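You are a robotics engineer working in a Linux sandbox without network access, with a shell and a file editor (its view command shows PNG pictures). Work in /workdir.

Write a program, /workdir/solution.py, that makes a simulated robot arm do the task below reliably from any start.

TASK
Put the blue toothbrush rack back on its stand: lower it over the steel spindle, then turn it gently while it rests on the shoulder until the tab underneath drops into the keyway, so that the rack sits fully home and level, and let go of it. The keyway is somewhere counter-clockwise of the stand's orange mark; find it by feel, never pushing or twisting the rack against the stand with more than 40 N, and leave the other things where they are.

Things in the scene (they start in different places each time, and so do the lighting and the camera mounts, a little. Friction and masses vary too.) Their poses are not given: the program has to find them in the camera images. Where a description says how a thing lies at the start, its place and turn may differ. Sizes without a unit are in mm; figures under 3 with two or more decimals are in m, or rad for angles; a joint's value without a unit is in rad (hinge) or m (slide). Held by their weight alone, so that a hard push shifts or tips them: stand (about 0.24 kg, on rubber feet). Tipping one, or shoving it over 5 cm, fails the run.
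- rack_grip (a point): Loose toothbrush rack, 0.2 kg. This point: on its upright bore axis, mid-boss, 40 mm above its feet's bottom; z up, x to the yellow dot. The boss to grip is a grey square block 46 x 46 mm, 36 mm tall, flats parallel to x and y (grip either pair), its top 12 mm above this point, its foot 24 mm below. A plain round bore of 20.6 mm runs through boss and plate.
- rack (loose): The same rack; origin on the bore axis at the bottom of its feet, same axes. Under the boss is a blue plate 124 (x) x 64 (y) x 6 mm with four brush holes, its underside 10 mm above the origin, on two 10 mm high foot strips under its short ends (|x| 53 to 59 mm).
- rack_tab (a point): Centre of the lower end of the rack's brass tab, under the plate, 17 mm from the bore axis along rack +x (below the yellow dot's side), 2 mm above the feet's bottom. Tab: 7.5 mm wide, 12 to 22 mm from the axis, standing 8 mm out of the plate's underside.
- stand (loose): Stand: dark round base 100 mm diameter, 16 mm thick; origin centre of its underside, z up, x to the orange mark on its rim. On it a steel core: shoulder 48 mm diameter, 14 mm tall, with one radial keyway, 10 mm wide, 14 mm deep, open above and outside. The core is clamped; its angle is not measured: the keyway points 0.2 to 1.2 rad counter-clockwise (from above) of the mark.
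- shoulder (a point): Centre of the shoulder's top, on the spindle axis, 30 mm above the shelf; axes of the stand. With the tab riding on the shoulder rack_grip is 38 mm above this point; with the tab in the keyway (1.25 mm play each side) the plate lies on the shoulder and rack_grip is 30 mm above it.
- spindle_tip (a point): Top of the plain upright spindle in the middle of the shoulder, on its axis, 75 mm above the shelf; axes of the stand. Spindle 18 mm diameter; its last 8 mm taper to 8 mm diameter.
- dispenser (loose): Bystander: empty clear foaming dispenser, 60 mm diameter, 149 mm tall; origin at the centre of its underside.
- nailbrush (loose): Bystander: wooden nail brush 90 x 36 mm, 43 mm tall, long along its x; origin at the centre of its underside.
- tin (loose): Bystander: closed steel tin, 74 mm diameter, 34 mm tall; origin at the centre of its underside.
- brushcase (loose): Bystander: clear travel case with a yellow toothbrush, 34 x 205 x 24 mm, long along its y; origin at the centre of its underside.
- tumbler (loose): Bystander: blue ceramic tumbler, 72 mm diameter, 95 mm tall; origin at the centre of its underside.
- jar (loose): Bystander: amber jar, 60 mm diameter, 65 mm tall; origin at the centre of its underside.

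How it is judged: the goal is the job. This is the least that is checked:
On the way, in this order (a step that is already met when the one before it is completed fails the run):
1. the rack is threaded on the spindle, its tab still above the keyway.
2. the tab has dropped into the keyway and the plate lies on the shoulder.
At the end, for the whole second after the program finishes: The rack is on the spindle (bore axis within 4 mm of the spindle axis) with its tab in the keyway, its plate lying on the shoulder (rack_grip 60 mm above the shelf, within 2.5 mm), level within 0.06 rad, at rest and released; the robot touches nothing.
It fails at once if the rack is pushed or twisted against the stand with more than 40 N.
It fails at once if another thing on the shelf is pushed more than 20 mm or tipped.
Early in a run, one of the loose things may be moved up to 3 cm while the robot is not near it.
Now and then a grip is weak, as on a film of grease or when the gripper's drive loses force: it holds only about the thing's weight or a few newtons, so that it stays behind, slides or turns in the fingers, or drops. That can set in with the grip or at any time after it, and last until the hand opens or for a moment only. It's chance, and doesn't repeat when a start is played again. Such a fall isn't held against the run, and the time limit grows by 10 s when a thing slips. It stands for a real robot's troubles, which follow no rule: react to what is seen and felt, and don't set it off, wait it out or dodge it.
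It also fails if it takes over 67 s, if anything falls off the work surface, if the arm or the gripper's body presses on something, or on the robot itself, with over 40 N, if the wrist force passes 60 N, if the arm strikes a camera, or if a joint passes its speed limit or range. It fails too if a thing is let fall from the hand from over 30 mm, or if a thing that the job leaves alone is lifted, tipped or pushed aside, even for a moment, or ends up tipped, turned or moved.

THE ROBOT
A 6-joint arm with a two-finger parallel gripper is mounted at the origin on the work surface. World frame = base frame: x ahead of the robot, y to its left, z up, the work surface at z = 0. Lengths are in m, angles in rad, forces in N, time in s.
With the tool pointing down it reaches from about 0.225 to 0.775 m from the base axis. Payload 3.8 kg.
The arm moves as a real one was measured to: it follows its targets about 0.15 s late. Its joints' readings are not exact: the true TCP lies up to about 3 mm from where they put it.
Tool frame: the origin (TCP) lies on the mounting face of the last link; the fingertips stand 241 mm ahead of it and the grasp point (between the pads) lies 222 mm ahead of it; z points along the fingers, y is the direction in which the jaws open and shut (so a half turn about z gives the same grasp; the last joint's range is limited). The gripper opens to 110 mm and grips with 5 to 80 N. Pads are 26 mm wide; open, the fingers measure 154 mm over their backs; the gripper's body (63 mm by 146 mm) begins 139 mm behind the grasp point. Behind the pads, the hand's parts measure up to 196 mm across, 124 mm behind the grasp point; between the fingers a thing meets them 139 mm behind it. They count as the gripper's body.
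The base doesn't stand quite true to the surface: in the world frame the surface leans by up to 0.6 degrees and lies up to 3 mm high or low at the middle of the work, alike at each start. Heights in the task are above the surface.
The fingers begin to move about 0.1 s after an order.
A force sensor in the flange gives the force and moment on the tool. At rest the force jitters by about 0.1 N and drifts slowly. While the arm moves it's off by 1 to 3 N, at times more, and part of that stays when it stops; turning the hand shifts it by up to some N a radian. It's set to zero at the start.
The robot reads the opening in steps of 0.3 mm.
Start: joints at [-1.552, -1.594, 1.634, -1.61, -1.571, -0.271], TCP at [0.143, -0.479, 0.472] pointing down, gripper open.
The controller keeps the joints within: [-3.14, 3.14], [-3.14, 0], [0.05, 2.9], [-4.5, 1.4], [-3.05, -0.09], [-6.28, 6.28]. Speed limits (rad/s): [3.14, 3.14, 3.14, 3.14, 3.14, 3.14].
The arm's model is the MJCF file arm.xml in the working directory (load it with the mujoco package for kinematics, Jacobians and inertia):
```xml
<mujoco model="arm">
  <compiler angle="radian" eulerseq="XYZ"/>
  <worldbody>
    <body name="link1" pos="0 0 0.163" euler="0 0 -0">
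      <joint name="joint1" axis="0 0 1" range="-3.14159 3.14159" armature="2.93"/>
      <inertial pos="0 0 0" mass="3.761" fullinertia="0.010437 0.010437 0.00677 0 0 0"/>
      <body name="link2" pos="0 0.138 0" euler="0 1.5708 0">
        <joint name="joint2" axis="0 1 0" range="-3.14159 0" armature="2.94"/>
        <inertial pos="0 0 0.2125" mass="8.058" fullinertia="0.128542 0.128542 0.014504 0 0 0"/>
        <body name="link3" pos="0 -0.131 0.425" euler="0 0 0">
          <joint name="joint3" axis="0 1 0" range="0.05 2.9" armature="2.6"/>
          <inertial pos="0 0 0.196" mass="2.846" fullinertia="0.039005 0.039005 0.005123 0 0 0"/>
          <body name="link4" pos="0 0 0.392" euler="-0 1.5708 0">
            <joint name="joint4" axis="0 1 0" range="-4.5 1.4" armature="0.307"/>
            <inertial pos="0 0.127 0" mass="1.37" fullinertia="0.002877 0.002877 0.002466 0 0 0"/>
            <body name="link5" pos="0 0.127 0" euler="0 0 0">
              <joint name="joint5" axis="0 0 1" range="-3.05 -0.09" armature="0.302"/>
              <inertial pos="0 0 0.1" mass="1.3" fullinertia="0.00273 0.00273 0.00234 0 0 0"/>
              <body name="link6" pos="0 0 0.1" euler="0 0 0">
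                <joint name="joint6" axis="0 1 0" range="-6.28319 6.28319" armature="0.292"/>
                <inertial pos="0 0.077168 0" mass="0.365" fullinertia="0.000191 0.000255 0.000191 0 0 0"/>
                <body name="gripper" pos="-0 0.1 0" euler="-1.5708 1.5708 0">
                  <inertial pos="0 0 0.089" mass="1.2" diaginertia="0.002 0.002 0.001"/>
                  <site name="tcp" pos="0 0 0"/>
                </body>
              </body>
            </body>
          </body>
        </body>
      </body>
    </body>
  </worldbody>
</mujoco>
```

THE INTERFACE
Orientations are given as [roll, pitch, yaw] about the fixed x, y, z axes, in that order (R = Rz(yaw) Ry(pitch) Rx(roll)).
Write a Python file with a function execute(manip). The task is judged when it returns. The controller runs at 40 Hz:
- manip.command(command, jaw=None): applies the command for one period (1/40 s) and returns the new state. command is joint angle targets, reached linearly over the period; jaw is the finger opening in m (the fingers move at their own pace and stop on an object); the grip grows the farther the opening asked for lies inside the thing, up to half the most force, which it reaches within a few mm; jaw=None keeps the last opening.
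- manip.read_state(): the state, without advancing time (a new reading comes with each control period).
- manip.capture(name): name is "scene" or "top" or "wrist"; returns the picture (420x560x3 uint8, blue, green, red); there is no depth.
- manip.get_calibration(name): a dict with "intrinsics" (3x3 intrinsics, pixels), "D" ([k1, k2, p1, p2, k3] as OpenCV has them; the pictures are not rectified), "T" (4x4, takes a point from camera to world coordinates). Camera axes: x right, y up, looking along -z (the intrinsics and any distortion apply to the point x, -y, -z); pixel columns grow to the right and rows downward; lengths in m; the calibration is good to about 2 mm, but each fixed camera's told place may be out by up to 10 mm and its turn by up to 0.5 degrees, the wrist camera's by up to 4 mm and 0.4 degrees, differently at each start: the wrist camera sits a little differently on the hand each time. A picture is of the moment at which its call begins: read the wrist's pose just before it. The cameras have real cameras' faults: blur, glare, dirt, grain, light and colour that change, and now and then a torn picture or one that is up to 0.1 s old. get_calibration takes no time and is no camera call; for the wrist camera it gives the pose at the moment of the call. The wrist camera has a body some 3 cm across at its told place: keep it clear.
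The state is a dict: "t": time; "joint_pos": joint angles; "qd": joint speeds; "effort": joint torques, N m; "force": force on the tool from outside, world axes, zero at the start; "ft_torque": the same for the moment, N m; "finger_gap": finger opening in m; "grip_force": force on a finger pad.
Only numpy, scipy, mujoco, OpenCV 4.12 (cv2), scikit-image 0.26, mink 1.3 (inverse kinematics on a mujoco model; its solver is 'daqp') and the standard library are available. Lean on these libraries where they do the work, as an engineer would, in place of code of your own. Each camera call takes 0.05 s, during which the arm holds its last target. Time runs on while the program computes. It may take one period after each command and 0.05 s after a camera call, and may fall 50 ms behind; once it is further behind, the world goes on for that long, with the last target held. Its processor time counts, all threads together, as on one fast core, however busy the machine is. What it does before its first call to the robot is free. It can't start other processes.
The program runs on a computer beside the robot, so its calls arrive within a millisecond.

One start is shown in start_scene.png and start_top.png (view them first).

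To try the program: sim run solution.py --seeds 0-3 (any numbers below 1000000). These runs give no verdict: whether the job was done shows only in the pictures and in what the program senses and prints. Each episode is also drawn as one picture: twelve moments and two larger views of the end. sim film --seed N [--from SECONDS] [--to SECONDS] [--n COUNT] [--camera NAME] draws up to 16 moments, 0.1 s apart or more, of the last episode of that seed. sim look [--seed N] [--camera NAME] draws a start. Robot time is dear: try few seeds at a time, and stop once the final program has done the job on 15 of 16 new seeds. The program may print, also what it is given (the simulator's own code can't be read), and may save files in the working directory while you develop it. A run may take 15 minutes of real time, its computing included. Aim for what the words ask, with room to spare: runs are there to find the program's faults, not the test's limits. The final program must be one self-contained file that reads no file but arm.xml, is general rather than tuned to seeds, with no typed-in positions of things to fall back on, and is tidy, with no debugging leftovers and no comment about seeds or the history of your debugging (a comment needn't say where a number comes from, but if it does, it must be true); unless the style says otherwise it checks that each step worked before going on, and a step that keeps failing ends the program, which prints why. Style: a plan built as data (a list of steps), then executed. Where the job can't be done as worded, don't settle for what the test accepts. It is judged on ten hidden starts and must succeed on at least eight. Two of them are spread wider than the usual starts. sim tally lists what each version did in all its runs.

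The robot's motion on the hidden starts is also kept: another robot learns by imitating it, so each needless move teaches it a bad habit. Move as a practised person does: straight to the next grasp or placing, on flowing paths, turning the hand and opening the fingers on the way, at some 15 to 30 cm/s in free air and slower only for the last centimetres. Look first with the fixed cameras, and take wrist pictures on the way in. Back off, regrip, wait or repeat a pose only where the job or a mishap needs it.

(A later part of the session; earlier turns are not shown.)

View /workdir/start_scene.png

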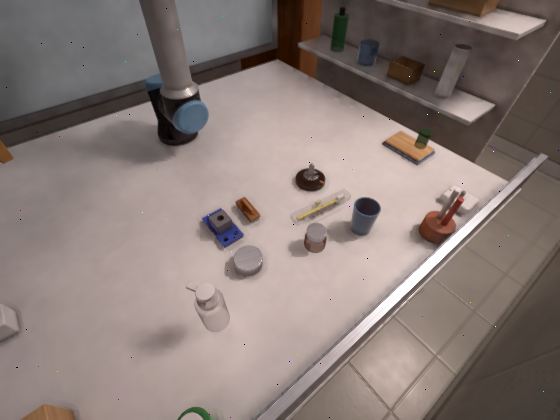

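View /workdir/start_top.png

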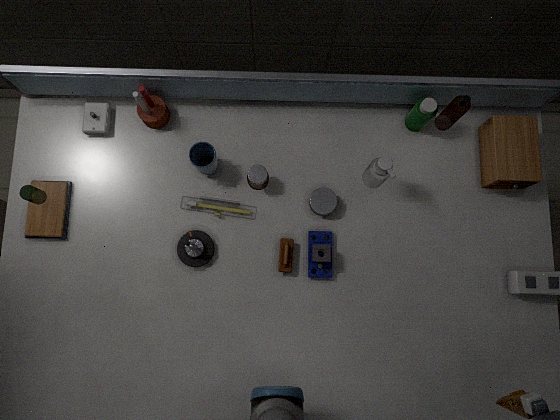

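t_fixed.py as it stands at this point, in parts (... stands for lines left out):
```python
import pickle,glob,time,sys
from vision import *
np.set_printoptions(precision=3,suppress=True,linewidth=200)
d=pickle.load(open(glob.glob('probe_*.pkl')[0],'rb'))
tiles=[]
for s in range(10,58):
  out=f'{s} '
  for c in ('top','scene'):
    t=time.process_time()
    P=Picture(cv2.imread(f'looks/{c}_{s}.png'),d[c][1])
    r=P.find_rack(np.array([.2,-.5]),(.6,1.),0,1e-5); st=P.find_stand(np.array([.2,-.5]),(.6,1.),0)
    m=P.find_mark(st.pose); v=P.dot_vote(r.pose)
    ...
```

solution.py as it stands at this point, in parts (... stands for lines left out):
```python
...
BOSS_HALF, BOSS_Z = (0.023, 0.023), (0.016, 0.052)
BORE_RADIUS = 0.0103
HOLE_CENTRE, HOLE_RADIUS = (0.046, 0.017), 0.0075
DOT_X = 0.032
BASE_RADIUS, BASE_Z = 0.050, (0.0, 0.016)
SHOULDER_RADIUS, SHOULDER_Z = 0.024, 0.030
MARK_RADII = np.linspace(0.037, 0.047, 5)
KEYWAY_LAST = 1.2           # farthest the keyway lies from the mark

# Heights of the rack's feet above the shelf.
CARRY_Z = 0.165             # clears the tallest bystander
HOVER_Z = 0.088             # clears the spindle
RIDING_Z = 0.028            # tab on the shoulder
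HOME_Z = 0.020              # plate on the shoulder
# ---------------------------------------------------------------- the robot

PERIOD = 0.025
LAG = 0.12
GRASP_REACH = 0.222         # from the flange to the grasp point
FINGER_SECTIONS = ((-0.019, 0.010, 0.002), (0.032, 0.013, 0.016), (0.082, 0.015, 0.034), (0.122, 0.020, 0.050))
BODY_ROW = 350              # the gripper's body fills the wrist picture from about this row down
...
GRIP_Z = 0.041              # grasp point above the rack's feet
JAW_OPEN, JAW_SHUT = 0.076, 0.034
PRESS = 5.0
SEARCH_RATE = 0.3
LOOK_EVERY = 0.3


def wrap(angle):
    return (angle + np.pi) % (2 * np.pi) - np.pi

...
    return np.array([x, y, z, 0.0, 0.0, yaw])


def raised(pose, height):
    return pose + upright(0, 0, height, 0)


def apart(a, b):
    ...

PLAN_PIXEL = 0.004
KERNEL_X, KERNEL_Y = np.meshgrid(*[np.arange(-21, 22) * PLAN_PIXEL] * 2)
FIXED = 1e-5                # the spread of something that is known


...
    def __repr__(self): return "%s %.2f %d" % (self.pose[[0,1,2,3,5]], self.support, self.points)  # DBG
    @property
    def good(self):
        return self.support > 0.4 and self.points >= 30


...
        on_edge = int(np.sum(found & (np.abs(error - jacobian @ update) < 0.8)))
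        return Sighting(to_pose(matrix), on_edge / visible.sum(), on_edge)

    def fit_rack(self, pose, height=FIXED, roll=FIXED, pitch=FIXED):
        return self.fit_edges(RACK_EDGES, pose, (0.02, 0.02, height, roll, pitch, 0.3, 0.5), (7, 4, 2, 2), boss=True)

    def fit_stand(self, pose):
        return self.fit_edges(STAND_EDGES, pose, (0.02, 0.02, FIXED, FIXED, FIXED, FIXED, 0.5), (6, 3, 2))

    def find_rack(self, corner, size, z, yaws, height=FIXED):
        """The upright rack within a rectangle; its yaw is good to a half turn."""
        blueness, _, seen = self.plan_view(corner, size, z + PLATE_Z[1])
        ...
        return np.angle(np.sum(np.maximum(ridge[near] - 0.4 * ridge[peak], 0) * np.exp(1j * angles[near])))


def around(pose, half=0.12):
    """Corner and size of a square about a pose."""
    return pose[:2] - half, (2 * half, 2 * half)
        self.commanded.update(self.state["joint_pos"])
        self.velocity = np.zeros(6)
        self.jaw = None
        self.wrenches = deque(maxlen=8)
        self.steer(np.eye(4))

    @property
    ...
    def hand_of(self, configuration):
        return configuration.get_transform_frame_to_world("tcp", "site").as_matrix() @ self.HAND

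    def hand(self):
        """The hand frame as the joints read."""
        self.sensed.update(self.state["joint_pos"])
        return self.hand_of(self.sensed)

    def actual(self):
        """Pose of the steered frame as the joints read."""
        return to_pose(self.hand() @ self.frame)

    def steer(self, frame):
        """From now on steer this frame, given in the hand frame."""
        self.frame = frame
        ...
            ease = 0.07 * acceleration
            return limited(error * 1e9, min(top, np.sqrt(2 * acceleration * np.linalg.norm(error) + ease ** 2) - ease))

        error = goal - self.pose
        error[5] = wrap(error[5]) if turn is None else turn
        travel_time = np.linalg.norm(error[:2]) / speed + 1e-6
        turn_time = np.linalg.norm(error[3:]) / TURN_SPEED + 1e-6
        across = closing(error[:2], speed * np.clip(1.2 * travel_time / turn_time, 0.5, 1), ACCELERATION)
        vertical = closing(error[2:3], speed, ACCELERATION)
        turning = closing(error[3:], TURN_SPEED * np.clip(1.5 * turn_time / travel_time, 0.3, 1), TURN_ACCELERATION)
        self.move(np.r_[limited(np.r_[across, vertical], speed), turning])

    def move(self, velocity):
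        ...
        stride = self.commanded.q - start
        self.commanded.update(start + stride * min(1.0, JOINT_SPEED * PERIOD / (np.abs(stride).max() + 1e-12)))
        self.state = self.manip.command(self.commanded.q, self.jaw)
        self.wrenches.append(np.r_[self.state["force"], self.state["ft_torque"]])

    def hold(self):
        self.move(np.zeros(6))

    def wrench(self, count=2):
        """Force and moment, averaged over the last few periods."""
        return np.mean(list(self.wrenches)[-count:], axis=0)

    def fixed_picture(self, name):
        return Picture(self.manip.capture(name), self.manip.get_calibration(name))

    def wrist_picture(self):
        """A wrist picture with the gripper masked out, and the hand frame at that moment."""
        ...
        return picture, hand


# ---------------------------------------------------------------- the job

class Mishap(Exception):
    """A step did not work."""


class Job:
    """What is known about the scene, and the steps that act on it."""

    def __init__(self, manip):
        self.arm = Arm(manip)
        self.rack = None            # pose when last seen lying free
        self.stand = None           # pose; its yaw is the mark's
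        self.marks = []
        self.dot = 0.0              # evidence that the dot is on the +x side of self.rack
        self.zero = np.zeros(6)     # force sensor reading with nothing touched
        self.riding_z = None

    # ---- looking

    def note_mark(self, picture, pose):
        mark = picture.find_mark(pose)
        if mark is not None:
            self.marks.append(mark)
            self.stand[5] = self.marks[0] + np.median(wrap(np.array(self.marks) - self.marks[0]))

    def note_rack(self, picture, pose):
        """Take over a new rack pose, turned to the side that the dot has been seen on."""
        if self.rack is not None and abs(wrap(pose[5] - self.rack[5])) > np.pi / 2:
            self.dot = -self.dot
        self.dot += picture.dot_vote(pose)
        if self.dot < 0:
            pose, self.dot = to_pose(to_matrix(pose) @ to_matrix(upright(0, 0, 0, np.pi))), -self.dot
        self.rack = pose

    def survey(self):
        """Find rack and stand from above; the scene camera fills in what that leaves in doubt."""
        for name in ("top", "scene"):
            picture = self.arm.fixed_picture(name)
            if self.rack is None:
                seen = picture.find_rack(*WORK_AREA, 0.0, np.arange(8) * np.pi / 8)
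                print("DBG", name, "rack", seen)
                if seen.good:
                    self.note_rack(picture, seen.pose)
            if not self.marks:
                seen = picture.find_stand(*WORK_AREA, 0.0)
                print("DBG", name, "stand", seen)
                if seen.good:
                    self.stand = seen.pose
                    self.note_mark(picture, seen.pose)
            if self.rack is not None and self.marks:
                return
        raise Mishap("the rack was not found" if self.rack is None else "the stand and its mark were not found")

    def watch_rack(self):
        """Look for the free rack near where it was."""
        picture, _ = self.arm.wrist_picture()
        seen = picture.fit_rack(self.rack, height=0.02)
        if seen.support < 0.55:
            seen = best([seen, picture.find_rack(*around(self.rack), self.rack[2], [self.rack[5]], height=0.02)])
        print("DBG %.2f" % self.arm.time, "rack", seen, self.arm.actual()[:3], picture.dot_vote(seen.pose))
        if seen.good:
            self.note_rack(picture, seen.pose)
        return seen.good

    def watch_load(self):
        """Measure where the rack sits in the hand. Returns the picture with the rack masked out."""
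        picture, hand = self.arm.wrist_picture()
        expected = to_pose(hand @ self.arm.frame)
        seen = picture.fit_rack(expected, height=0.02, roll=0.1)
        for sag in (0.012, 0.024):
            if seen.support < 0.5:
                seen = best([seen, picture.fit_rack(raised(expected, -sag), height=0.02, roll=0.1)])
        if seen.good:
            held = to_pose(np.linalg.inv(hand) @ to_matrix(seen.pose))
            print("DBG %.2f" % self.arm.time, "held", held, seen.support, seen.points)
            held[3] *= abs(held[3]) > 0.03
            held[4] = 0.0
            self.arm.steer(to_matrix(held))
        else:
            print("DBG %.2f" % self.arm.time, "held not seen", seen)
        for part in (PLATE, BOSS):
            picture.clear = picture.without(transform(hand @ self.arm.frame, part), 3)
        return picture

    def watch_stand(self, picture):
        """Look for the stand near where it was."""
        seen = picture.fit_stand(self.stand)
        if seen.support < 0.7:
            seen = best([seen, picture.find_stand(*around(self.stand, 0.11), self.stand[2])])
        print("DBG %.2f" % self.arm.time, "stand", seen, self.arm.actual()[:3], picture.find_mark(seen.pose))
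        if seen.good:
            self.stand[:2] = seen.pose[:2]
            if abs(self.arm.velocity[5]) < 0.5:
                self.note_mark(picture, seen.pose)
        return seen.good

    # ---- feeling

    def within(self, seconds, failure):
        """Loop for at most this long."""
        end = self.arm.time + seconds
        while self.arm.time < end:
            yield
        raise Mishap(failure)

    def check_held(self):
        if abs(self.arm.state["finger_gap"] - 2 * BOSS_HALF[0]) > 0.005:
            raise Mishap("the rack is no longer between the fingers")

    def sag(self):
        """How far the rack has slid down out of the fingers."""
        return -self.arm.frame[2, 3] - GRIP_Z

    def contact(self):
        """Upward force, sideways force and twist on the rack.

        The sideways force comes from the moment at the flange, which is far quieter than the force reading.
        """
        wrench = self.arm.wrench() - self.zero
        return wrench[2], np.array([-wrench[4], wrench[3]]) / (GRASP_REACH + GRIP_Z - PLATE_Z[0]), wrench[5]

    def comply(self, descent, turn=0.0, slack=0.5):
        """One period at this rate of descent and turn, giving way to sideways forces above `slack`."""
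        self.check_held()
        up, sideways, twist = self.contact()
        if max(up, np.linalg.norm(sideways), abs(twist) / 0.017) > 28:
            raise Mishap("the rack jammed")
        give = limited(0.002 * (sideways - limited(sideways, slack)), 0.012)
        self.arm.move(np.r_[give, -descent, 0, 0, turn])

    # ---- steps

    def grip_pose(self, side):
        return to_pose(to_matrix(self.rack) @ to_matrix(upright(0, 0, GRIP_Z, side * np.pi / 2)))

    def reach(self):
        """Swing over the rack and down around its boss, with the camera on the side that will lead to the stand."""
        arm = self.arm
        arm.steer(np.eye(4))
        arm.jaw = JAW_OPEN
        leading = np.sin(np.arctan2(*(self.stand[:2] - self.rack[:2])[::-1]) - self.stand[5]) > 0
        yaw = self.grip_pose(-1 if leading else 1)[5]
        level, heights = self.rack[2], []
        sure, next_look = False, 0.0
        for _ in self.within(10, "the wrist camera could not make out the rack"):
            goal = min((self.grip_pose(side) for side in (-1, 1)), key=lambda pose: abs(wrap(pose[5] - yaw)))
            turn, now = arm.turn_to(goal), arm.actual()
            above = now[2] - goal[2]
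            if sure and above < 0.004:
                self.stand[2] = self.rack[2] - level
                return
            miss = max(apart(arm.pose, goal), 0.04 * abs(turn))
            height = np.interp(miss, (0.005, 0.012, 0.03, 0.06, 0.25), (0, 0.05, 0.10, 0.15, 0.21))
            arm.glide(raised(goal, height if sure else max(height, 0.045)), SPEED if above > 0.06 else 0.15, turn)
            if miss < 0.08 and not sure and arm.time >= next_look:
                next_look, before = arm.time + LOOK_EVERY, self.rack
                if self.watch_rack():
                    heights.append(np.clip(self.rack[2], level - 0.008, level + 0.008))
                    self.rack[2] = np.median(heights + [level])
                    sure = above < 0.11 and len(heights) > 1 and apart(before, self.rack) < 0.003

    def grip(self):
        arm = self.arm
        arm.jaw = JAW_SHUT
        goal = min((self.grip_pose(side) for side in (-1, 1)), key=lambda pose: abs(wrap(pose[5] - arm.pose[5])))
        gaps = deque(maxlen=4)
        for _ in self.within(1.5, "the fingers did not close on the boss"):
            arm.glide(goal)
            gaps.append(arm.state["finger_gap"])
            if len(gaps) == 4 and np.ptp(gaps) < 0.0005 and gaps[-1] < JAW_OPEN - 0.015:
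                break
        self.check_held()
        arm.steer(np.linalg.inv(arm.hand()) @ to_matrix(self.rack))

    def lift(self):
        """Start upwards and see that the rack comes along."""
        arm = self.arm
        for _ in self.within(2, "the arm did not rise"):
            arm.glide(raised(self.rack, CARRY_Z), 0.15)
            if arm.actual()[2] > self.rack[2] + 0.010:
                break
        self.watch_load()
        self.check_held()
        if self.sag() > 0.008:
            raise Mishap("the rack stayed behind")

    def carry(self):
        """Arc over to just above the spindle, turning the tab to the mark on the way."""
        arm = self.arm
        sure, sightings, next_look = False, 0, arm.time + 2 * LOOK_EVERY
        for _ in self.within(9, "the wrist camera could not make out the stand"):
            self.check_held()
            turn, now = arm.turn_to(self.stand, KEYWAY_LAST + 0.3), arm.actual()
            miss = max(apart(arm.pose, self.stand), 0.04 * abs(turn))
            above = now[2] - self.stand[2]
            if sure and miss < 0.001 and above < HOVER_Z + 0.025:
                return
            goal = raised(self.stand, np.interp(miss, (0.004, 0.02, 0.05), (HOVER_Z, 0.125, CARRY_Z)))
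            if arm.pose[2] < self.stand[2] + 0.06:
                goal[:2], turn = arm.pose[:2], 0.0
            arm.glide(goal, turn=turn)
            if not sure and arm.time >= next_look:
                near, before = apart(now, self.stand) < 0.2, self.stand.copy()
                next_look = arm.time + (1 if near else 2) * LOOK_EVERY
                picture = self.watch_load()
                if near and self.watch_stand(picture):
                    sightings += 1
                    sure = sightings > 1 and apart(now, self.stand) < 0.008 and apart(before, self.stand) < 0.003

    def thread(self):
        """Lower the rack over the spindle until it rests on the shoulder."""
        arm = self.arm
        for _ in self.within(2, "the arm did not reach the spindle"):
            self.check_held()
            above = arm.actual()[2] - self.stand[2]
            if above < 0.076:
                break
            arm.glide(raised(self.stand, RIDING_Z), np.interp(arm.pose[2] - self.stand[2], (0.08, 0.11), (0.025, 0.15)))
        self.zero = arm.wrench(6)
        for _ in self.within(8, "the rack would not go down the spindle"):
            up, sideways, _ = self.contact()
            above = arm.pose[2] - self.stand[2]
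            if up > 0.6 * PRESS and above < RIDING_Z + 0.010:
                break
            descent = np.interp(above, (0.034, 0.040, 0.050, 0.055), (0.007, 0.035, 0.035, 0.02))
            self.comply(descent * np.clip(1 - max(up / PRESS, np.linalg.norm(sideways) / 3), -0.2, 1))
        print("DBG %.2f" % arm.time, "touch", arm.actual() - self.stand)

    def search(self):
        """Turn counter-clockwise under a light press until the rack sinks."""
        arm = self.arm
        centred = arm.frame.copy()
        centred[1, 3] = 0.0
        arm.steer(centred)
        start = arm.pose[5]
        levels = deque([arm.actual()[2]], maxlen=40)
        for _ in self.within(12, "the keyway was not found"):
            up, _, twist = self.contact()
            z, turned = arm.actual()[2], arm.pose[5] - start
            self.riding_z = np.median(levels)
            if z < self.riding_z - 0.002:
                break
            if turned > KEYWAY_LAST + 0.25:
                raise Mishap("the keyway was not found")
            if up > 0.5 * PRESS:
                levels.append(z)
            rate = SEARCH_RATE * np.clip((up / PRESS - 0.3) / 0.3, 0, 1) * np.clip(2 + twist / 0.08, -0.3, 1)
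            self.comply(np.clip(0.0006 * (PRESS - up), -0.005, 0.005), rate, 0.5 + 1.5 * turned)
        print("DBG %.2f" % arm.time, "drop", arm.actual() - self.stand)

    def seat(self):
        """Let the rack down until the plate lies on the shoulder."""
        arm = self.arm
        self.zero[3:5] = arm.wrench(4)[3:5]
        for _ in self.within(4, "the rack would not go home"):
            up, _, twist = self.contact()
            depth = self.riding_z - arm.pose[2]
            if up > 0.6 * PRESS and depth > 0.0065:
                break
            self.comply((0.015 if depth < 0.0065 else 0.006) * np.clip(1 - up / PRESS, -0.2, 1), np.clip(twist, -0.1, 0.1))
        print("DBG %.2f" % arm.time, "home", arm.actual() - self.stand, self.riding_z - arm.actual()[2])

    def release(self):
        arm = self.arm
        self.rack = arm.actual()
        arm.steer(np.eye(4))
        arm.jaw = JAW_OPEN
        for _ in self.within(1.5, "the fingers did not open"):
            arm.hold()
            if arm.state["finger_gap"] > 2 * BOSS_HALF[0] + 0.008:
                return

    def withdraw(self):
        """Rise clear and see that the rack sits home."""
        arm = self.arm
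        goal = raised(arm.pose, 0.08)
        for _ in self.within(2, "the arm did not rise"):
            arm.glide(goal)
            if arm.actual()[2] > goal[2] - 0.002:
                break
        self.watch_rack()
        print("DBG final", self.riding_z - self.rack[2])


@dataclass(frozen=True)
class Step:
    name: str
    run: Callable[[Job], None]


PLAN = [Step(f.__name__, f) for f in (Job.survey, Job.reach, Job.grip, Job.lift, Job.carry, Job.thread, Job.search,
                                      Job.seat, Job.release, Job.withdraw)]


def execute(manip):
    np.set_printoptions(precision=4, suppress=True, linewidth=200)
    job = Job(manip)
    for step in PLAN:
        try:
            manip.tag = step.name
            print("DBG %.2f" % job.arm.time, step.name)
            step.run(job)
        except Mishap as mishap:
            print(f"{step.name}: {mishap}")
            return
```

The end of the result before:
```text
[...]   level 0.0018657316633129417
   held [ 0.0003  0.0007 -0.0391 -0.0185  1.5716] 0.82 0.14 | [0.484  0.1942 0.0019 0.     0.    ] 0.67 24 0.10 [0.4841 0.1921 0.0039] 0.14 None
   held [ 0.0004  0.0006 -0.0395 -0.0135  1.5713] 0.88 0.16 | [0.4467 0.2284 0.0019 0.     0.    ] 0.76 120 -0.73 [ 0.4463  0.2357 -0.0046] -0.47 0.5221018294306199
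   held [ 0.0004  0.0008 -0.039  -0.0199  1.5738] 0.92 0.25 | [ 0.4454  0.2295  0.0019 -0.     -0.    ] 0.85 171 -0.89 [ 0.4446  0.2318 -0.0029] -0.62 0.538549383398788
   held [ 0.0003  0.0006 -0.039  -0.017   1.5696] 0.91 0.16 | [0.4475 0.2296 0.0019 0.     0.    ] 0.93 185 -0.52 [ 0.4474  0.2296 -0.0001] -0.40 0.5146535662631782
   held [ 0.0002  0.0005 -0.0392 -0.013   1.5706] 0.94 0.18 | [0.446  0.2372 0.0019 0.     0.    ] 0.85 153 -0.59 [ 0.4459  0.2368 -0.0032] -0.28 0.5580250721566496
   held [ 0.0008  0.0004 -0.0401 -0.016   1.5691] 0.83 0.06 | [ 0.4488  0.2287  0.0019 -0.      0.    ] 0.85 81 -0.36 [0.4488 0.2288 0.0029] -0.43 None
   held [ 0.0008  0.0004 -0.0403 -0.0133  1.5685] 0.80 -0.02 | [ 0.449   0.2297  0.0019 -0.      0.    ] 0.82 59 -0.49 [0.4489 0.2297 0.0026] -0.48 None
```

```bash
cd /workdir; python - <<'E'
s=open('solution.py').read()
head=s[:s.index('# ---------------------------------------------------------------- the job')]
def rp(a,b):
    global head
    assert a in head,a
    head=head.replace(a,b)
rp("HOVER_Z = 0.088 ","HOVER_Z = 0.082 ")
rp("LAG = 0.12\n","")
rp("LOOK_EVERY = 0.3\n","LOOK_EVERY = 0.3\nPICTURE_AGE = 0.1           # a picture may be this old\nATTEMPTS = 3\n")
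rp("return self.support > 0.4 and self.points >= 30","return (self.support > 0.65 and self.points >= 30) or (self.support > 0.42 and self.points >= 70)")
rp('''def raised(pose, height):
    return pose + upright(0, 0, height, 0)
''','''def shifted(pose, x=0.0, z=0.0, yaw=0.0):
    """A pose moved along and about its own axes."""
    return to_pose(to_matrix(pose) @ to_matrix(upright(x, 0, z, yaw)))
''')
rp('''    def fit_rack(self, pose, height=FIXED, roll=FIXED, pitch=FIXED):''','''    def fit_rack(self, pose, height=0.02, roll=FIXED, pitch=FIXED):''')
rp("def find_rack(self, corner, size, z, yaws, height=FIXED):","def find_rack(self, corner, size, z, yaws=ANY_YAW, height=0.02):")
rp("FIXED = 1e-5 ","ANY_YAW = np.arange(10) * np.pi / 10\nFIXED = 1e-5 ")
rp('''def around(pose, half=0.12):''','''def around(pose, half):''')
rp('''        self.wrenches = deque(maxlen=8)
''','''        self.states = deque([self.state], maxlen=8)
''')
rp('''    def hand(self):
        """The hand frame as the joints read."""
        self.sensed.update(self.state["joint_pos"])
''','''    def hand(self, ago=0.0):
        """The hand frame as the joints read, now or a moment ago."""
        state = min([self.state, *self.states], key=lambda s: abs(s["t"] - (self.time - ago)))
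        self.sensed.update(state["joint_pos"])
''')
rp('''    def steer(self, frame):''','''    def drift(self, point):
        """How far a wrist picture of the greatest age would misplace a point."""
        return transform(self.hand() @ np.linalg.inv(self.hand(PICTURE_AGE)), point) - point

    def steer(self, frame):''')
rp('''        error = goal - self.pose
        error[5] = wrap(error[5]) if turn is None else turn
''','''        axes = to_matrix(goal)[:3, :3]
        error = goal - self.pose
        error[:3] = error[:3] @ axes
        error[5] = wrap(error[5]) if turn is None else turn
''')
rp("self.move(np.r_[limited(np.r_[across, vertical], speed), turning])","self.move(np.r_[axes @ limited(np.r_[across, vertical], speed), turning])")
rp('''        self.wrenches.append(np.r_[self.state["force"], self.state["ft_torque"]])
''','''        self.states.append(self.state)
''')
rp('''    def hold(self):
        self.move(np.zeros(6))
''','''    def hold(self):
        self.move(np.zeros(6))

    def stop(self):
        """Brake and let the arm catch up with its target."""
        while self.velocity.any():
            self.hold()
        for _ in range(6):
            self.hold()
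''')
rp("np.mean(list(self.wrenches)[-count:], axis=0)",'np.mean([np.r_[s["force"], s["ft_torque"]] for s in list(self.states)[-count:]], axis=0)')
rp("while self.velocity.any():","while np.abs(self.velocity).max() > 1e-6:")
job='''# ---------------------------------------------------------------- the job

class Mishap(Exception):
    """A step did not work."""


class Slip(Mishap):
    """The rack has to be gripped afresh."""


def freshened(position, expected, drift):
    """A sighted position less as much of its surprise as an old picture would explain."""
    return position - drift * np.clip((position - expected) @ drift / (drift @ drift + 1e-12), 0, 1)


class Job:
    """What is known about the scene, and the steps that act on it."""

    def __init__(self, manip):
        self.arm = Arm(manip)
        self.rack = None            # its pose when last out of the hand
        self.dot = 0.0              # evidence that the dot is on the +x side of that pose
        self.stand = None           # its pose, with the mark's yaw
        self.marks = []             # sightings of that yaw
        self.gripped = False
        self.threaded = False
        self.sweeps = 0             # searches for the keyway that came to nothing
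        self.riding_z = None        # height of the rack with its tab on the shoulder
        self.blocked = False        # whether the turn ended against the keyway's wall
        self.zero = np.zeros(6)     # force sensor reading with nothing touched

    # ---- looking

    def note_rack(self, picture, pose):
        """Take over a new rack pose, turned to the side that the dot has been seen on."""
        if self.rack is not None and abs(wrap(pose[5] - self.rack[5])) > np.pi / 2:
            self.dot = -self.dot
        self.dot += picture.dot_vote(pose)
        self.rack = shifted(pose, yaw=np.pi * (self.dot < 0))
        self.dot = abs(self.dot)

    def note_mark(self, picture, pose):
        """Add a sighting of the mark; one that shows the stand to have turned replaces the earlier ones."""
        mark = picture.find_mark(pose)
        if mark is not None:
            self.marks = [m for m in self.marks if abs(wrap(m - mark)) < 0.15] + [mark]
            self.stand[5] = mark + np.median(wrap(np.array(self.marks) - mark))

    def sight_rack(self):
        """Look for the free rack near where it was. Returns the picture and the sighting."""
        picture, _ = self.arm.wrist_picture()
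        tilt = 0.1 if np.hypot(*self.rack[3:5]) > 0.01 else FIXED
        seen = picture.fit_rack(self.rack, roll=tilt, pitch=tilt)
        if seen.support < 0.7:
            seen = best([seen, picture.find_rack(*around(self.rack, 0.12), self.rack[2], [self.rack[5]])])
        print("DBG %.2f" % self.arm.time, "rack", seen, self.arm.actual()[:3], "%.2f" % picture.dot_vote(seen.pose))
        return picture, seen

    def sight_stand(self, picture):
        """Look for the stand near where it was."""
        seen = picture.fit_stand(self.stand)
        if seen.support < 0.75:
            seen = best([seen, picture.find_stand(*around(self.stand, 0.11), self.stand[2])])
        print("DBG %.2f" % self.arm.time, "stand", seen, self.arm.actual()[:3], picture.find_mark(seen.pose))
        return seen

    def watch_load(self):
        """Measure where the rack sits in the hand and steer that. Returns the picture with the rack masked out."""
        picture, hand = self.arm.wrist_picture()
        expected = to_pose(hand @ self.arm.frame)
        seen = picture.fit_rack(expected, roll=0.1)
        for slide in (-0.012, -0.024, 0.010):
            if seen.support < 0.65:
                seen = best([seen, picture.fit_rack(shifted(expected, z=slide), roll=0.1)])
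        held = to_pose(np.linalg.inv(hand) @ to_matrix(seen.pose))
        print("DBG %.2f" % self.arm.time, "held", Sighting(held, seen.support, seen.points))
        if seen.good:
            held[3:5] = held[3] if abs(held[3]) > 0.05 else 0.0, 0.0
            self.arm.steer(to_matrix(held))
        for part in (PLATE, BOSS):
            picture.clear = picture.without(transform(hand @ self.arm.frame, part), 2)
        return picture

    # ---- feeling

    def within(self, seconds, failure):
        """Loop for at most this long."""
        end = self.arm.time + seconds
        while self.arm.time < end:
            yield
        raise Mishap(failure)

    def holding(self):
        return self.gripped and abs(self.arm.state["finger_gap"] - 2 * BOSS_HALF[0]) < 0.005

    def check_held(self):
        if not self.holding():
            raise Slip("the rack is not between the fingers")

    def sag(self):
        """How far the rack has slid down out of the fingers."""
        return -self.arm.frame[2, 3] - GRIP_Z

    def contact(self):
        """Upward force, sideways force and twist on the rack.

        The sideways force comes from the moment at the flange, which is far quieter than the force reading.
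        """
        wrench = self.arm.wrench() - self.zero
        return wrench[2], np.array([-wrench[4], wrench[3]]) / (GRASP_REACH + GRIP_Z - PLATE_Z[0]), wrench[5]

    def comply(self, descent, turn=0.0, slack=0.5):
        """One period at this rate of descent and turn, giving way to sideways forces above `slack`."""
        self.check_held()
        up, sideways, twist = self.contact()
        if max(up, np.linalg.norm(sideways), abs(twist) / TAB_RADIUS) > FORCE_LIMIT:
            raise Mishap("the rack jammed")
        give = limited(0.002 * (sideways - limited(sideways, slack)), 0.012)
        self.arm.move(np.r_[give, -descent, 0, 0, turn])

    def lower(self, speed):
        """One period down the spindle, easing off as it resists."""
        up, sideways, _ = self.contact()
        self.comply(speed * np.clip(1.15 - max(up / PRESS, np.linalg.norm(sideways) / 3), -0.2, 1))

    # ---- paths

    def grip_pose(self, yaw):
        """Of the two grips across the boss along the plate, the one nearer this yaw."""
        return min((shifted(self.rack, z=GRIP_Z, yaw=side * np.pi / 2) for side in (-1, 1)),
                   key=lambda pose: abs(wrap(pose[5] - yaw)))

    def fly(self, place, lowest, then=0.0):
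        """One period of the arc that takes the rack to `lowest` above a place. Returns how far it is out of line."""
        arm = self.arm
        turn = arm.turn_to(place, then)
        miss = max(apart(arm.pose, place), 0.04 * abs(turn))
        goal = shifted(place, z=np.interp(miss, (0.005, 0.02, 0.05), (lowest, 0.125, CARRY_Z)))
        if miss > 0.005 and arm.pose[2] < 0.06:
            goal[:2], turn = arm.pose[:2], 0.0
        arm.glide(goal, turn=turn)
        return miss

    # ---- steps

    def survey(self):
        """Find rack and stand from above; the scene camera fills in what that leaves in doubt."""
        for name in ("top", "scene"):
            picture = self.arm.fixed_picture(name)
            if self.rack is None:
                seen = picture.find_rack(*WORK_AREA, 0.0, height=FIXED)
                print("DBG", name, "rack", seen)
                if seen.good:
                    self.note_rack(picture, seen.pose)
            if not self.marks:
                seen = picture.find_stand(*WORK_AREA, 0.0)
                print("DBG", name, "stand", seen, picture.find_mark(seen.pose))
                if seen.good:
                    self.stand = seen.pose
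                    self.note_mark(picture, seen.pose)
            if self.rack is not None and self.marks:
                return
        raise Mishap("the rack was not found" if self.rack is None else "the stand and its mark were not found")

    def reach(self):
        """Swing over the rack and down around its boss, watching it all the way in."""
        arm = self.arm
        arm.steer(np.eye(4))
        arm.jaw = JAW_OPEN
        yaw = arm.pose[5]
        if apart(arm.pose, self.rack) > 0.15:
            # The camera goes on the side that will lead to the stand, so that the rack does not hide it.
            way = self.stand[:2] - self.rack[:2]
            yaw = self.rack[5] - np.copysign(np.pi / 2, wrap(np.arctan2(way[1], way[0]) - self.stand[5]))
        level, heights = self.rack[2], []
        sure, next_look = False, 0.0
        for _ in self.within(10, "the wrist camera could not make out the rack"):
            goal = self.grip_pose(yaw)
            turn, to_goal = arm.turn_to(goal), np.linalg.inv(to_matrix(goal))
            above = transform(to_goal, arm.actual()[:3])[2]
            miss = max(np.hypot(*transform(to_goal, arm.pose[:3])[:2]), 0.04 * abs(turn))
            if sure and above < 0.008 and miss < 0.003:
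                return
            if not sure and miss < 0.06 and arm.time >= next_look:
                next_look = arm.time + LOOK_EVERY
                picture, seen = self.sight_rack()
                if seen.good:
                    drift = arm.drift(seen.pose[:3])
                    agrees = bool(heights) and apart(seen.pose, self.rack) < 0.003
                    sure = above < 0.085 and (agrees or np.hypot(*drift[:2]) < 0.003)
                    if heights and not sure:
                        seen.pose[:3] = freshened(seen.pose[:3], self.rack[:3], drift)
                    heights.append(np.clip(seen.pose[2], level - 0.008, level + 0.008))
                    seen.pose[2] = np.median(heights + [level])
                    self.note_rack(picture, seen.pose)
            height = np.interp(miss, (0.006, 0.015, 0.03, 0.06, 0.25), (0, 0.05, 0.10, 0.15, 0.21))
            arm.glide(shifted(goal, z=height if sure else max(height, 0.045)), SPEED if above > 0.06 else 0.15, turn)

    def grip(self):
        arm = self.arm
        arm.jaw, self.gripped = JAW_SHUT, True
        goal = self.grip_pose(arm.pose[5])
        gaps = deque([JAW_OPEN], maxlen=3)
        for _ in self.within(1.5, "the fingers did not close on the boss"):
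            arm.glide(goal)
            gaps.append(arm.state["finger_gap"])
            if np.ptp(gaps) < 0.0005 and gaps[-1] < JAW_OPEN - 0.015:
                break
        self.check_held()
        arm.steer(np.linalg.inv(arm.hand()) @ to_matrix(self.rack))
        self.watch_load()
        self.rack = arm.actual()
        if abs(self.rack[2]) < 0.008 and np.hypot(*self.rack[3:5]) < 0.04:
            self.stand[2] = self.rack[2]

    def lift(self):
        """Start upwards and see that the rack comes along."""
        arm = self.arm
        sag = self.sag()
        for _ in self.within(2, "the arm did not rise"):
            arm.glide(upright(*self.rack[:2], CARRY_Z, self.rack[5]), 0.15)
            if arm.actual()[2] > self.rack[2] + 0.010:
                break
        self.watch_load()
        self.check_held()
        if self.sag() > sag + 0.005:
            raise Slip("the rack stayed behind")

    def carry(self):
        """Arc over to just above the spindle, turning the tab to the mark on the way."""
        arm = self.arm
        sure, sighted, misses, last_look = False, False, 0, arm.time
        for _ in self.within(10, "the wrist camera could not make out the stand"):
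            self.check_held()
            place = self.stand.copy()
            if misses >= 2:
                # Draw back from the camera's side, so that the rack no longer hides the stand.
                place[:2] += 0.06 * arm.hand()[:2, 0]
            miss = self.fly(place, HOVER_Z if misses < 2 else CARRY_Z, KEYWAY_LAST + 0.5)
            now = arm.actual()
            if sure:
                if miss < 0.0015 and now[2] < self.stand[2] + HOVER_Z + 0.02:
                    return
                continue
            near = apart(now, self.stand) < 0.2
            drift = arm.drift(self.stand[:3])
            steady = miss < 0.005 and np.linalg.norm(drift * (1, 1, 0.2)) < 0.002
            if arm.time - last_look < LOOK_EVERY * (0.5 if steady else 1 if near else 2):
                continue
            last_look = arm.time
            picture = self.watch_load()
            if self.sag() > 0.010 and apart(now, self.rack) < apart(now, self.stand):
                raise Slip("the rack is sliding out of the fingers")
            if not near:
                continue
            seen = self.sight_stand(picture)
            if not seen.good:
                misses += steady
                continue
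            if abs(arm.velocity[5]) < 0.5:
                self.note_mark(picture, seen.pose)
            if sighted and not steady:
                seen.pose[:2] = freshened(seen.pose[:2], self.stand[:2], drift[:2])
            self.stand[:2] = seen.pose[:2]
            sure, sighted, misses = steady and (misses >= 2 or apart(now, self.stand) < 0.008), True, 0

    def thread(self):
        """Lower the bore over the spindle's taper and on down."""
        arm = self.arm
        for _ in self.within(3, "the arm did not reach the spindle"):
            self.check_held()
            if arm.actual()[2] < self.stand[2] + 0.073:
                break
            arm.glide(shifted(self.stand, z=RIDING_Z), np.interp(arm.pose[2] - self.stand[2], (0.075, 0.10), (0.03, 0.12)))
        self.zero = arm.wrench(6)
        for _ in self.within(6, "the rack would not go down the spindle"):
            above = arm.pose[2] - self.stand[2]
            if above < 0.042:
                break
            self.lower(np.interp(above, (0.050, 0.055), (0.03, 0.018)))
        self.threaded = True
        self.watch_load()

    def rewind(self):
        """With the rack already on the spindle, ease it off the shoulder and turn it back to the mark."""
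        arm = self.arm
        self.watch_load()
        goal = upright(*arm.pose[:2], self.stand[2] + RIDING_Z + 0.008, self.stand[5] - 0.2 * self.sweeps)
        for _ in self.within(5, "the rack could not be turned back"):
            self.check_held()
            clear = arm.actual()[2] > goal[2] - 0.003
            arm.glide(goal, 0.06, arm.turn_to(goal, KEYWAY_LAST + 0.5) if clear else 0.0)
            if clear and abs(wrap(arm.pose[5] - goal[5])) < 0.01:
                break
        arm.stop()
        self.zero = arm.wrench(3)

    def land(self):
        """Bring the tab gently onto the shoulder."""
        arm = self.arm
        for _ in self.within(5, "the shoulder was not felt"):
            if self.contact()[0] > 0.6 * PRESS:
                break
            self.lower(np.interp(arm.pose[2] - self.stand[2], (0.033, 0.037), (0.007, 0.03)))
        self.riding_z = arm.actual()[2]
        print("DBG %.2f" % arm.time, "touch", arm.actual() - self.stand)
        if self.riding_z > self.stand[2] + RIDING_Z + 0.008:
            raise Mishap("the rack stuck above the shoulder")

    def search(self):
        """Turn counter-clockwise under a light press until the rack sinks or its tab meets the keyway's wall."""
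        arm = self.arm
        centred = arm.frame.copy()
        centred[1, 3] = 0.0         # the jaws centre the boss, whatever the camera says
        arm.steer(centred)
        start, level = arm.pose[5], arm.actual()[2]
        twists = deque([self.contact()[2]], maxlen=30)      # the sensor's zero wanders as the hand turns
        for _ in self.within(12, "the rack would not turn"):
            up, _, twist = self.contact()
            twists.append(twist)
            self.blocked = np.median(twists) - twist > WALL_TWIST
            if self.blocked or arm.actual()[2] < level - 0.0015:
                break
            if wrap(arm.pose[5] - self.stand[5]) > KEYWAY_LAST + 0.2 * (1 + self.sweeps):
                self.sweeps += 1
                raise Mishap("the keyway was not found")
            descent = np.interp(up, (0.5, 1.5, PRESS, 3 * PRESS), (0.008, 0.002, 0, -0.006))
            rate = np.interp(up, (0.3 * PRESS, 0.6 * PRESS), (0, SEARCH_RATE))
            self.comply(descent, rate, 0.5 + 1.5 * (arm.pose[5] - start))
        self.zero[5] += np.median(twists)
        self.zero[3:5] = arm.wrench(4)[3:5]
        print("DBG %.2f" % arm.time, "drop", arm.actual() - self.stand, self.blocked)

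    def seat(self):
        """Let the rack down until the plate lies on the shoulder, and see that it was the rack that sank."""
        arm = self.arm
        drop, pressed = RIDING_Z - HOME_Z, 0.0
        for _ in self.within(5, "the rack would not go home"):
            up, _, twist = self.contact()
            depth = self.riding_z - arm.pose[2]
            pressed = pressed + PERIOD if up > 0.8 * PRESS else 0.0
            if pressed > (0 if depth > drop - 0.001 else 0.4):
                break
            speed = np.interp(depth, (drop - 0.002, drop), (0.012, 0.004))
            self.comply(speed * np.clip(1.15 - up / PRESS, -0.2, 1), np.clip(twist - np.clip(twist, -0.03, 0.03), -0.1, 0.1))
        self.watch_load()
        z = arm.actual()[2]
        print("DBG %.2f" % arm.time, "home", arm.actual() - self.stand, self.riding_z - z)
        if self.blocked and z < self.stand[2] + HOME_Z + drop / 2:
            self.riding_z = z + drop
        if self.riding_z - z < 0.6 * drop:
            raise Mishap("the rack has not sunk into the keyway")

    def release(self):
        arm = self.arm
        if self.holding():
            self.rack = upright(*arm.actual()[[0, 1, 2, 5]])
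        arm.steer(np.eye(4))
        arm.jaw, self.gripped = JAW_OPEN, False
        for _ in self.within(1.5, "the fingers did not open"):
            arm.hold()
            if arm.state["finger_gap"] > 2 * BOSS_HALF[0] + 0.012:
                return

    def rise(self, z):
        arm = self.arm
        goal = upright(*arm.pose[:2], z, arm.pose[5])
        for _ in self.within(3, "the arm did not rise"):
            arm.glide(goal)
            if arm.actual()[2] > z - 0.002:
                return

    def withdraw(self):
        """Rise clear and see that the rack sits home."""
        self.rise(self.rack[2] + GRIP_Z + 0.08)
        for _ in range(ATTEMPTS):
            _, seen = self.sight_rack()
            print("DBG final", self.riding_z - seen.pose[2])
            if seen.good and apart(seen.pose, self.rack) < 0.006 and seen.pose[2] < self.riding_z - 0.004:
                return
        raise Mishap("the rack is not seen to sit home")

    def put_back(self):
        """Set a rack that is still in the fingers down where it came from."""
        arm = self.arm
        arm.stop()
        self.watch_load()
        place = upright(*self.rack[[0, 1, 2, 5]])
        for _ in self.within(8, "the rack could not be taken back"):
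            if not self.holding():
                return
            if self.fly(place, 0.008) < 0.003 and arm.actual()[2] < place[2] + 0.012:
                break
        self.zero = arm.wrench(4)
        for _ in self.within(3, "the shelf was not felt"):
            if not self.holding() or self.contact()[0] > 0.6 * PRESS or arm.actual()[2] < place[2] + 0.001:
                return
            arm.glide(shifted(place, z=-0.003), 0.015)

    def relocate(self):
        """Find the rack wherever it has come to lie, and whether that is on the spindle."""
        arm = self.arm
        arm.stop()
        for camera in ("wrist", "raised wrist", "scene", "top"):
            if camera == "raised wrist":
                self.rise(CARRY_Z + 0.07)
            if camera.endswith("wrist"):
                picture, area = arm.wrist_picture()[0], around(arm.pose, 0.18)
            else:
                picture, area = arm.fixed_picture(camera), WORK_AREA
            seen = best([picture.find_rack(*area, z, height=0.02 if area is not WORK_AREA else FIXED)
                         for z in (self.stand[2], self.stand[2] + RIDING_Z)])
            if camera == "raised wrist" and seen.points:
                leaning = best([picture.fit_rack(picture.fit_rack(seen.pose + (0, 0, 0, roll, pitch, 0), 0.02, 0.3, 0.3).pose,
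                                                 0.02, 0.3, 0.3)
                                for roll in (-0.35, 0, 0.35) for pitch in (-0.3, 0, 0.3)])
                if np.hypot(*leaning.pose[3:5]) > 0.06:
                    seen = best([seen, leaning])
            print("DBG %.2f" % arm.time, "relocate", camera, seen, seen.pose[4])
            if seen.good and (seen.support > 0.7 or camera != "wrist"):
                self.dot = min(self.dot, 0.1)
                self.note_rack(picture, seen.pose)
                self.threaded = apart(self.rack, self.stand) < 0.015 and self.rack[2] < self.stand[2] + 0.04
                return
        raise Mishap("the rack is not seen lying upright anywhere")


# ---------------------------------------------------------------- the plan

@dataclass(frozen=True)
class Step:
    name: str
    run: Callable[[Job], None]
    needed: Callable[[Job], bool] = lambda job: True
    retry: str = ""             # the step to go back to if this one fails; none: let go and grip afresh


def on_spindle(job):
    return job.threaded


def off_spindle(job):
    return not job.threaded


PLAN = [
    Step("survey", Job.survey, retry="survey"),
    Step("reach", Job.reach),
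    Step("grip", Job.grip),
    Step("rewind", Job.rewind, on_spindle),
    Step("lift", Job.lift, off_spindle),
    Step("carry", Job.carry, off_spindle, retry="carry"),
    Step("thread", Job.thread, off_spindle, retry="carry"),
    Step("land", Job.land, retry="rewind"),
    Step("search", Job.search, retry="rewind"),
    Step("seat", Job.seat, retry="search"),
    Step("release", Job.release, retry="release"),
    Step("withdraw", Job.withdraw),
]
LET_GO = [
    Step("put back", Job.put_back, lambda job: job.holding() and not job.threaded),
    Step("let go", Job.release),
]
RECOVERY = LET_GO + [Step("relocate", Job.relocate)]


def plan_from(name):
    return PLAN[[step.name for step in PLAN].index(name):]


def execute(manip):
    np.set_printoptions(precision=4, suppress=True, linewidth=200)  # DBG
    job = Job(manip)
    steps, failures = deque(PLAN), Counter()
    while steps:
        step = steps.popleft()
        if not step.needed(job):
            continue
        try:
            manip.tag = step.name  # DBG
            step.run(job)
        except Mishap as mishap:
            failures[step.name] += 1
            print(f"{job.arm.time:.1f} s, {step.name}: {mishap}")
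            if failures[step.name] == ATTEMPTS:
                job.arm.stop()
                print(f"Giving up: '{step.name}' failed {ATTEMPTS} times.")
                return
            if step.retry and not isinstance(mishap, Slip):
                steps = deque(plan_from(step.retry))
            else:
                steps = deque(RECOVERY + plan_from("reach"))
    print(f"{job.arm.time:.1f} s: the rack sits home on its stand.")
'''
rp("DOT_X = 0.032\n","DOT_X = 0.032\nTAB_RADIUS = 0.017\n")
rp("SEARCH_RATE = 0.3\n","FORCE_LIMIT = 25.0\nWALL_TWIST = 0.09           # N m\nSEARCH_RATE = 0.3\n")
job=job.replace('''LET_GO = [
    Step("put back", Job.put_back, lambda job: job.holding() and not job.threaded),
    Step("let go", Job.release),
]
RECOVERY = LET_GO + [Step("relocate", Job.relocate)]
''','''RECOVERY = [
    Step("put back", Job.put_back, lambda job: job.holding() and not job.threaded),
    Step("let go", Job.release),
    Step("relocate", Job.relocate),
]
''')
open('solution.py','w').write(head+job)
E
cat > t_fixed.py <<'E'
from rep import *
d=pickle.load(open(glob.glob('probe_*.pkl')[0],'rb'))
for s in range(10,58):
  out=f'{s} '
  for c in ('top','scene'):
    P=Picture(cv2.imread(f'looks/{c}_{s}.png'),d[c][1])
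    r=P.find_rack(*WORK_AREA,0,height=FIXED); st=P.find_stand(*WORK_AREA,0)
    m=P.find_mark(st.pose)
    out+=f'| {r.pose[[0,1,5]].round(2)} {r.support:.2f} {r.points}{" " if r.good else "X"} v{P.dot_vote(r.pose):+.2f} {st.pose[:2].round(2)} {st.support:.2f} {st.points}{" " if st.good else "X"} {m if m is None else round(m,2)} '
  print(out)
E
python t_fixed.py
```

```text
10 | [0.48 0.04 2.28] 0.87 182  v-0.74 [ 0.48 -0.27] 0.86 173  0.39 | [0.46 0.09 2.2 ] 0.89 134  v-0.14 [ 0.43 -0.23] 0.83 166  0.33 
11 | [0.46 0.27 0.77] 0.70 144  v+0.40 [ 0.44 -0.27] 0.98 197  -0.37 | [0.4  0.28 0.82] 0.76 155  v+0.52 [ 0.41 -0.29] 0.94 187  -0.31 
12 | [ 0.54 -0.23  0.96] 0.98 202  v+0.74 [0.49 0.27] 0.97 195  -0.39 | [ 0.51 -0.24  0.94] 0.85 168  v+0.29 [0.47 0.25] 0.88 176  -0.41 
13 | [ 0.45 -0.09  2.8 ] 0.91 191  v-0.71 [0.44 0.26] 0.90 179  -0.45 | [ 0.43 -0.11  2.82] 0.89 139  v-0.35 [0.41 0.27] 0.92 183  -0.47 
14 | [ 0.41 -0.3   2.3 ] 0.93 192  v+0.36 [0.54 0.11] 0.96 192  0.22 | [ 0.42 -0.29  2.32] 0.81 144  v+0.40 [0.54 0.12] 0.90 180  0.21 
15 | [0.46 0.33 0.12] 0.94 193  v-0.60 [ 0.52 -0.29] 0.81 161  -0.14 | [0.48 0.31 0.14] 0.85 154  v-0.40 [ 0.54 -0.32] 0.94 189  -0.13 
16 | [ 0.35 -0.22  0.51] 0.92 191  v+0.36 [0.52 0.06] 0.97 194  0.25 | [ 0.38 -0.26  0.62] 0.92 161  v+0.32 [0.52 0.04] 0.96 192  0.38 
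17 | [0.48 0.18 0.19] 0.85 176  v+0.68 [ 0.51 -0.21] 0.93 185  0.09 | [0.46 0.19 0.24] 0.86 155  v+0.24 [ 0.51 -0.23] 0.89 178  0.14 
18 | [ 0.43 -0.27  1.69] 0.93 206  v-0.40 [0.53 0.28] 0.94 189  0.11 | [ 0.41 -0.26  1.63] 0.89 183  v-0.78 [0.54 0.28] 0.88 175  0.05 
19 | [ 0.47 -0.16  2.78] 0.89 184  v+0.73 [0.47 0.17] 0.89 178  0.04 | [ 0.47 -0.19  2.75] 0.82 127  v+0.40 [0.48 0.14] 0.87 174  0.04 
20 | [ 0.41 -0.18  0.78] 0.73 151  v-0.40 [0.45 0.23] 0.96 192  0.47 | [ 0.41 -0.25  0.86] 0.80 148  v-0.40 [0.41 0.18] 0.91 182  0.59 
21 | [ 0.64  0.28 -0.07] 0.96 199  v+0.40 [ 0.49 -0.04] 0.92 183  -0.4 | [ 0.58  0.25 -0.02] 0.89 161  v+0.12 [ 0.45 -0.09] 0.86 173  -0.36 
22 | [ 0.55 -0.02  1.22] 0.89 186  v+0.53 [0.54 0.26] 0.90 179  0.36 | [ 0.5  -0.03  1.21] 0.91 188  v+0.66 [0.49 0.26] 0.83 167  0.34 
23 | [0.41 0.31 2.7 ] 0.97 200  v-0.40 [ 0.57 -0.12] 0.82 165  -0.29 | [0.41 0.29 2.76] 0.79 120  v-0.02 [ 0.58 -0.13] 0.97 195  -0.26 
24 | [ 0.42 -0.11  0.12] 0.87 180  v+0.80 [0.4  0.29] 0.91 181  -0.4 | [ 0.39 -0.14  0.1 ] 0.88 138  v+0.30 [0.38 0.28] 0.86 172  -0.43 
25 | [0.49 0.1  2.05] 0.84 177  v+0.68 [ 0.42 -0.32] 0.93 186  0.3 | [0.48 0.11 1.95] 0.77 122  v+0.40 [ 0.36 -0.31] 0.84 169  0.22 
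26 | [0.43 0.05 0.51] 0.95 211  v-0.61 [ 0.58 -0.26] 0.98 196  -0.35 | [0.44 0.06 0.48] 0.88 162  v-0.40 [ 0.58 -0.26] 0.80 159  -0.36 
27 | [ 0.52 -0.14  1.75] 0.89 186  v-0.40 [0.59 0.24] 0.93 185  -0.31 | [ 0.5  -0.13  1.7 ] 0.88 170  v-0.40 [0.6  0.25] 0.94 188  -0.36 
28 | [0.42 0.36 0.57] 0.82 167  v+0.40 [ 0.46 -0.3 ] 0.94 189  0.46 | [0.42 0.38 0.55] 0.75 150  v+0.10 [ 0.45 -0.3 ] 0.79 157  0.44 
29 | [0.46 0.13 2.35] 0.88 184  v+0.80 [ 0.54 -0.27] 0.94 187  -0.09 | [0.49 0.11 2.32] 0.87 132  v+0.40 [ 0.55 -0.28] 0.92 183  -0.12 
30 | [0.5  0.21 2.08] 0.87 181  v-0.71 [ 0.44 -0.07] 0.91 182  -0.39 | [0.5  0.22 2.04] 0.83 123  v-0.10 [ 0.43 -0.05] 0.93 186  -0.4 
31 | [ 0.38 -0.29  2.39] 0.82 170  v-0.40 [0.41 0.25] 0.97 194  -0.43 | [ 0.42 -0.3   2.49] 0.96 168  v-0.23 [0.4  0.25] 0.88 175  -0.32 
32 | [ 0.56 -0.07  0.68] 0.86 178  v-0.80 [0.56 0.13] 0.83 166  0.19 | [ 0.56 -0.07  0.69] 0.86 170  v-0.40 [0.56 0.13] 0.90 180  0.21 
33 | [ 0.55 -0.17  0.99] 0.88 181  v-0.80 [0.61 0.21] 0.86 172  0.04 | [ 0.53 -0.17  1.01] 0.91 183  v-0.40 [0.58 0.21] 0.88 176  0.05 
34 | [0.42 0.27 1.17] 0.92 195  v-0.40 [ 0.53 -0.21] 0.94 188  0.23 | [0.38 0.28 1.3 ] 0.73 132  v-0.12 [ 0.57 -0.2 ] 0.93 186  0.36 
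35 | [ 0.53 -0.36  1.28] 0.88 180  v+0.30 [0.47 0.09] 0.97 195  0.44 | [ 0.53 -0.37  1.28] 0.91 183  v+0.23 [0.47 0.08] 0.92 184  0.45 
36 | [0.56 0.22 0.94] 0.98 208  v-0.29 [ 0.49 -0.13] 0.96 192  0.36 | [0.58 0.17 0.94] 0.86 172  v-0.22 [ 0.51 -0.18] 0.94 189  0.37 
37 | [ 0.54 -0.28  0.49] 0.90 186  v-0.75 [0.46 0.29] 0.88 175  -0.39 | [ 0.52 -0.3   0.43] 0.98 168  v-0.40 [0.48 0.27] 0.74 149  -0.45 
38 | [0.49 0.14 0.15] 0.91 192  v+0.40 [ 0.61 -0.31] 0.82 164  -0.02 | [0.5  0.14 0.18] 0.86 151  v+0.22 [ 0.63 -0.33] 0.84 168  -0.01 
39 | [ 0.52 -0.15  0.29] 0.87 180  v-0.09 [0.53 0.31] 0.95 191  -0.28 | [ 0.51 -0.17  0.38] 0.85 147  v-0.40 [0.48 0.31] 0.83 166  -0.21 
40 | [ 0.51 -0.23  1.32] 0.93 194  v-0.40 [0.47 0.17] 0.91 181  -0.13 | [ 0.5  -0.21  1.26] 0.87 180  v-0.80 [0.49 0.18] 0.88 176  -0.19 
41 | [0.46 0.32 2.33] 0.94 194  v+0.64 [ 0.61 -0.2 ] 0.94 189  0.12 | [0.43 0.35 2.32] 0.66 87  v+0.40 [ 0.59 -0.21] 0.69 139  0.09 
42 | [0.52 0.3  2.34] 0.89 185  v+0.40 [ 0.43 -0.05] 0.98 196  0.28 | [0.53 0.29 2.33] 0.83 118  v+0.40 [ 0.43 -0.08] 0.94 189  0.3 
43 | [0.52 0.04 0.52] 0.88 186  v+0.40 [ 0.58 -0.29] 0.97 194  -0.24 | [0.49 0.04 0.55] 0.89 170  v+0.13 [ 0.56 -0.29] 0.83 167  -0.23 
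44 | [0.55 0.12 2.36] 0.93 193  v+0.76 [ 0.55 -0.24] 0.96 192  -0.16 | [0.54 0.12 2.29] 0.88 132  v+0.08 [ 0.53 -0.23] 0.89 177  -0.21 
45 | [0.59 0.23 0.42] 0.90 181  v+0.40 [ 0.39 -0.19] 0.96 192  0.1 | [0.57 0.21 0.38] 0.88 175  v+0.22 [ 0.37 -0.2 ] 0.94 187  None 
46 | [0.44 0.14 1.05] 0.94 205  v-0.32 [ 0.51 -0.14] 0.93 185  0.29 | [0.44 0.11 1.07] 0.92 183  v-0.22 [ 0.52 -0.17] 0.86 173  0.33 
47 | [0.61 0.12 0.05] 0.96 200  v+0.23 [ 0.46 -0.34] 0.95 190  0.38 | [0.64 0.09 0.05] 0.92 167  v+0.28 [ 0.49 -0.38] 0.94 187  0.37 
48 | [0.51 0.15 0.9 ] 0.96 213  v-0.40 [ 0.46 -0.27] 0.91 182  0.01 | [0.51 0.18 0.86] 0.89 183  v-0.48 [ 0.44 -0.24] 0.92 183  -0.04 
49 | [0.58 0.13 0.34] 0.94 204  v+0.40 [ 0.51 -0.18] 0.96 192  0.52 | [0.58 0.16 0.27] 0.81 156  v+0.30 [ 0.49 -0.16] 0.89 177  0.46 
50 | [0.6  0.1  0.52] 0.90 198  v+0.40 [ 0.57 -0.24] 0.91 182  0.05 | [0.56 0.11 0.57] 0.85 169  v+0.39 [ 0.56 -0.23] 0.90 180  0.1 
51 | [ 0.58 -0.14  1.82] 0.87 181  v-0.40 [0.65 0.16] 0.95 190  0.28 | [ 0.55 -0.15  1.81] 0.91 174  v-0.11 [0.63 0.16] 0.94 188  0.26 
52 | [ 0.58 -0.14  2.22] 0.98 209  v-0.40 [0.51 0.18] 0.97 195  -0.51 | [ 0.6  -0.16  2.28] 0.92 159  v-0.40 [0.51 0.16] 0.92 184  -0.46 
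53 | [ 0.44 -0.28  0.88] 1.00 205  v-0.17 [0.54 0.24] 0.96 192  0.19 | [ 0.45 -0.28  0.92] 0.88 167  v-0.40 [0.53 0.24] 0.91 182  0.24 
54 | [ 0.41 -0.18  1.79] 0.89 197  v+0.35 [0.44 0.12] 0.97 194  -0.34 | [ 0.38 -0.15  1.77] 0.87 161  v+0.37 [0.43 0.16] 0.89 178  -0.37 
55 | [ 0.54 -0.24  2.6 ] 0.89 181  v-0.40 [0.64 0.33] 0.93 186  0.44 | [ 0.56 -0.27  2.65] 0.95 161  v-0.40 [0.63 0.31] 0.85 170  0.53 
56 | [0.44 0.18 0.45] 0.86 180  v+0.64 [ 0.5  -0.22] 0.93 186  -0.13 | [0.47 0.16 0.44] 0.78 149  v-0.10 [ 0.51 -0.23] 0.87 174  -0.13 
57 | [0.41 0.25 0.05] 0.94 196  v-0.80 [ 0.5  -0.33] 0.98 196  0.21 | [0.74 0.04 2.44] 0.27 44X v+0.13 [ 0.5  -0.35] 0.95 190  0.25
```

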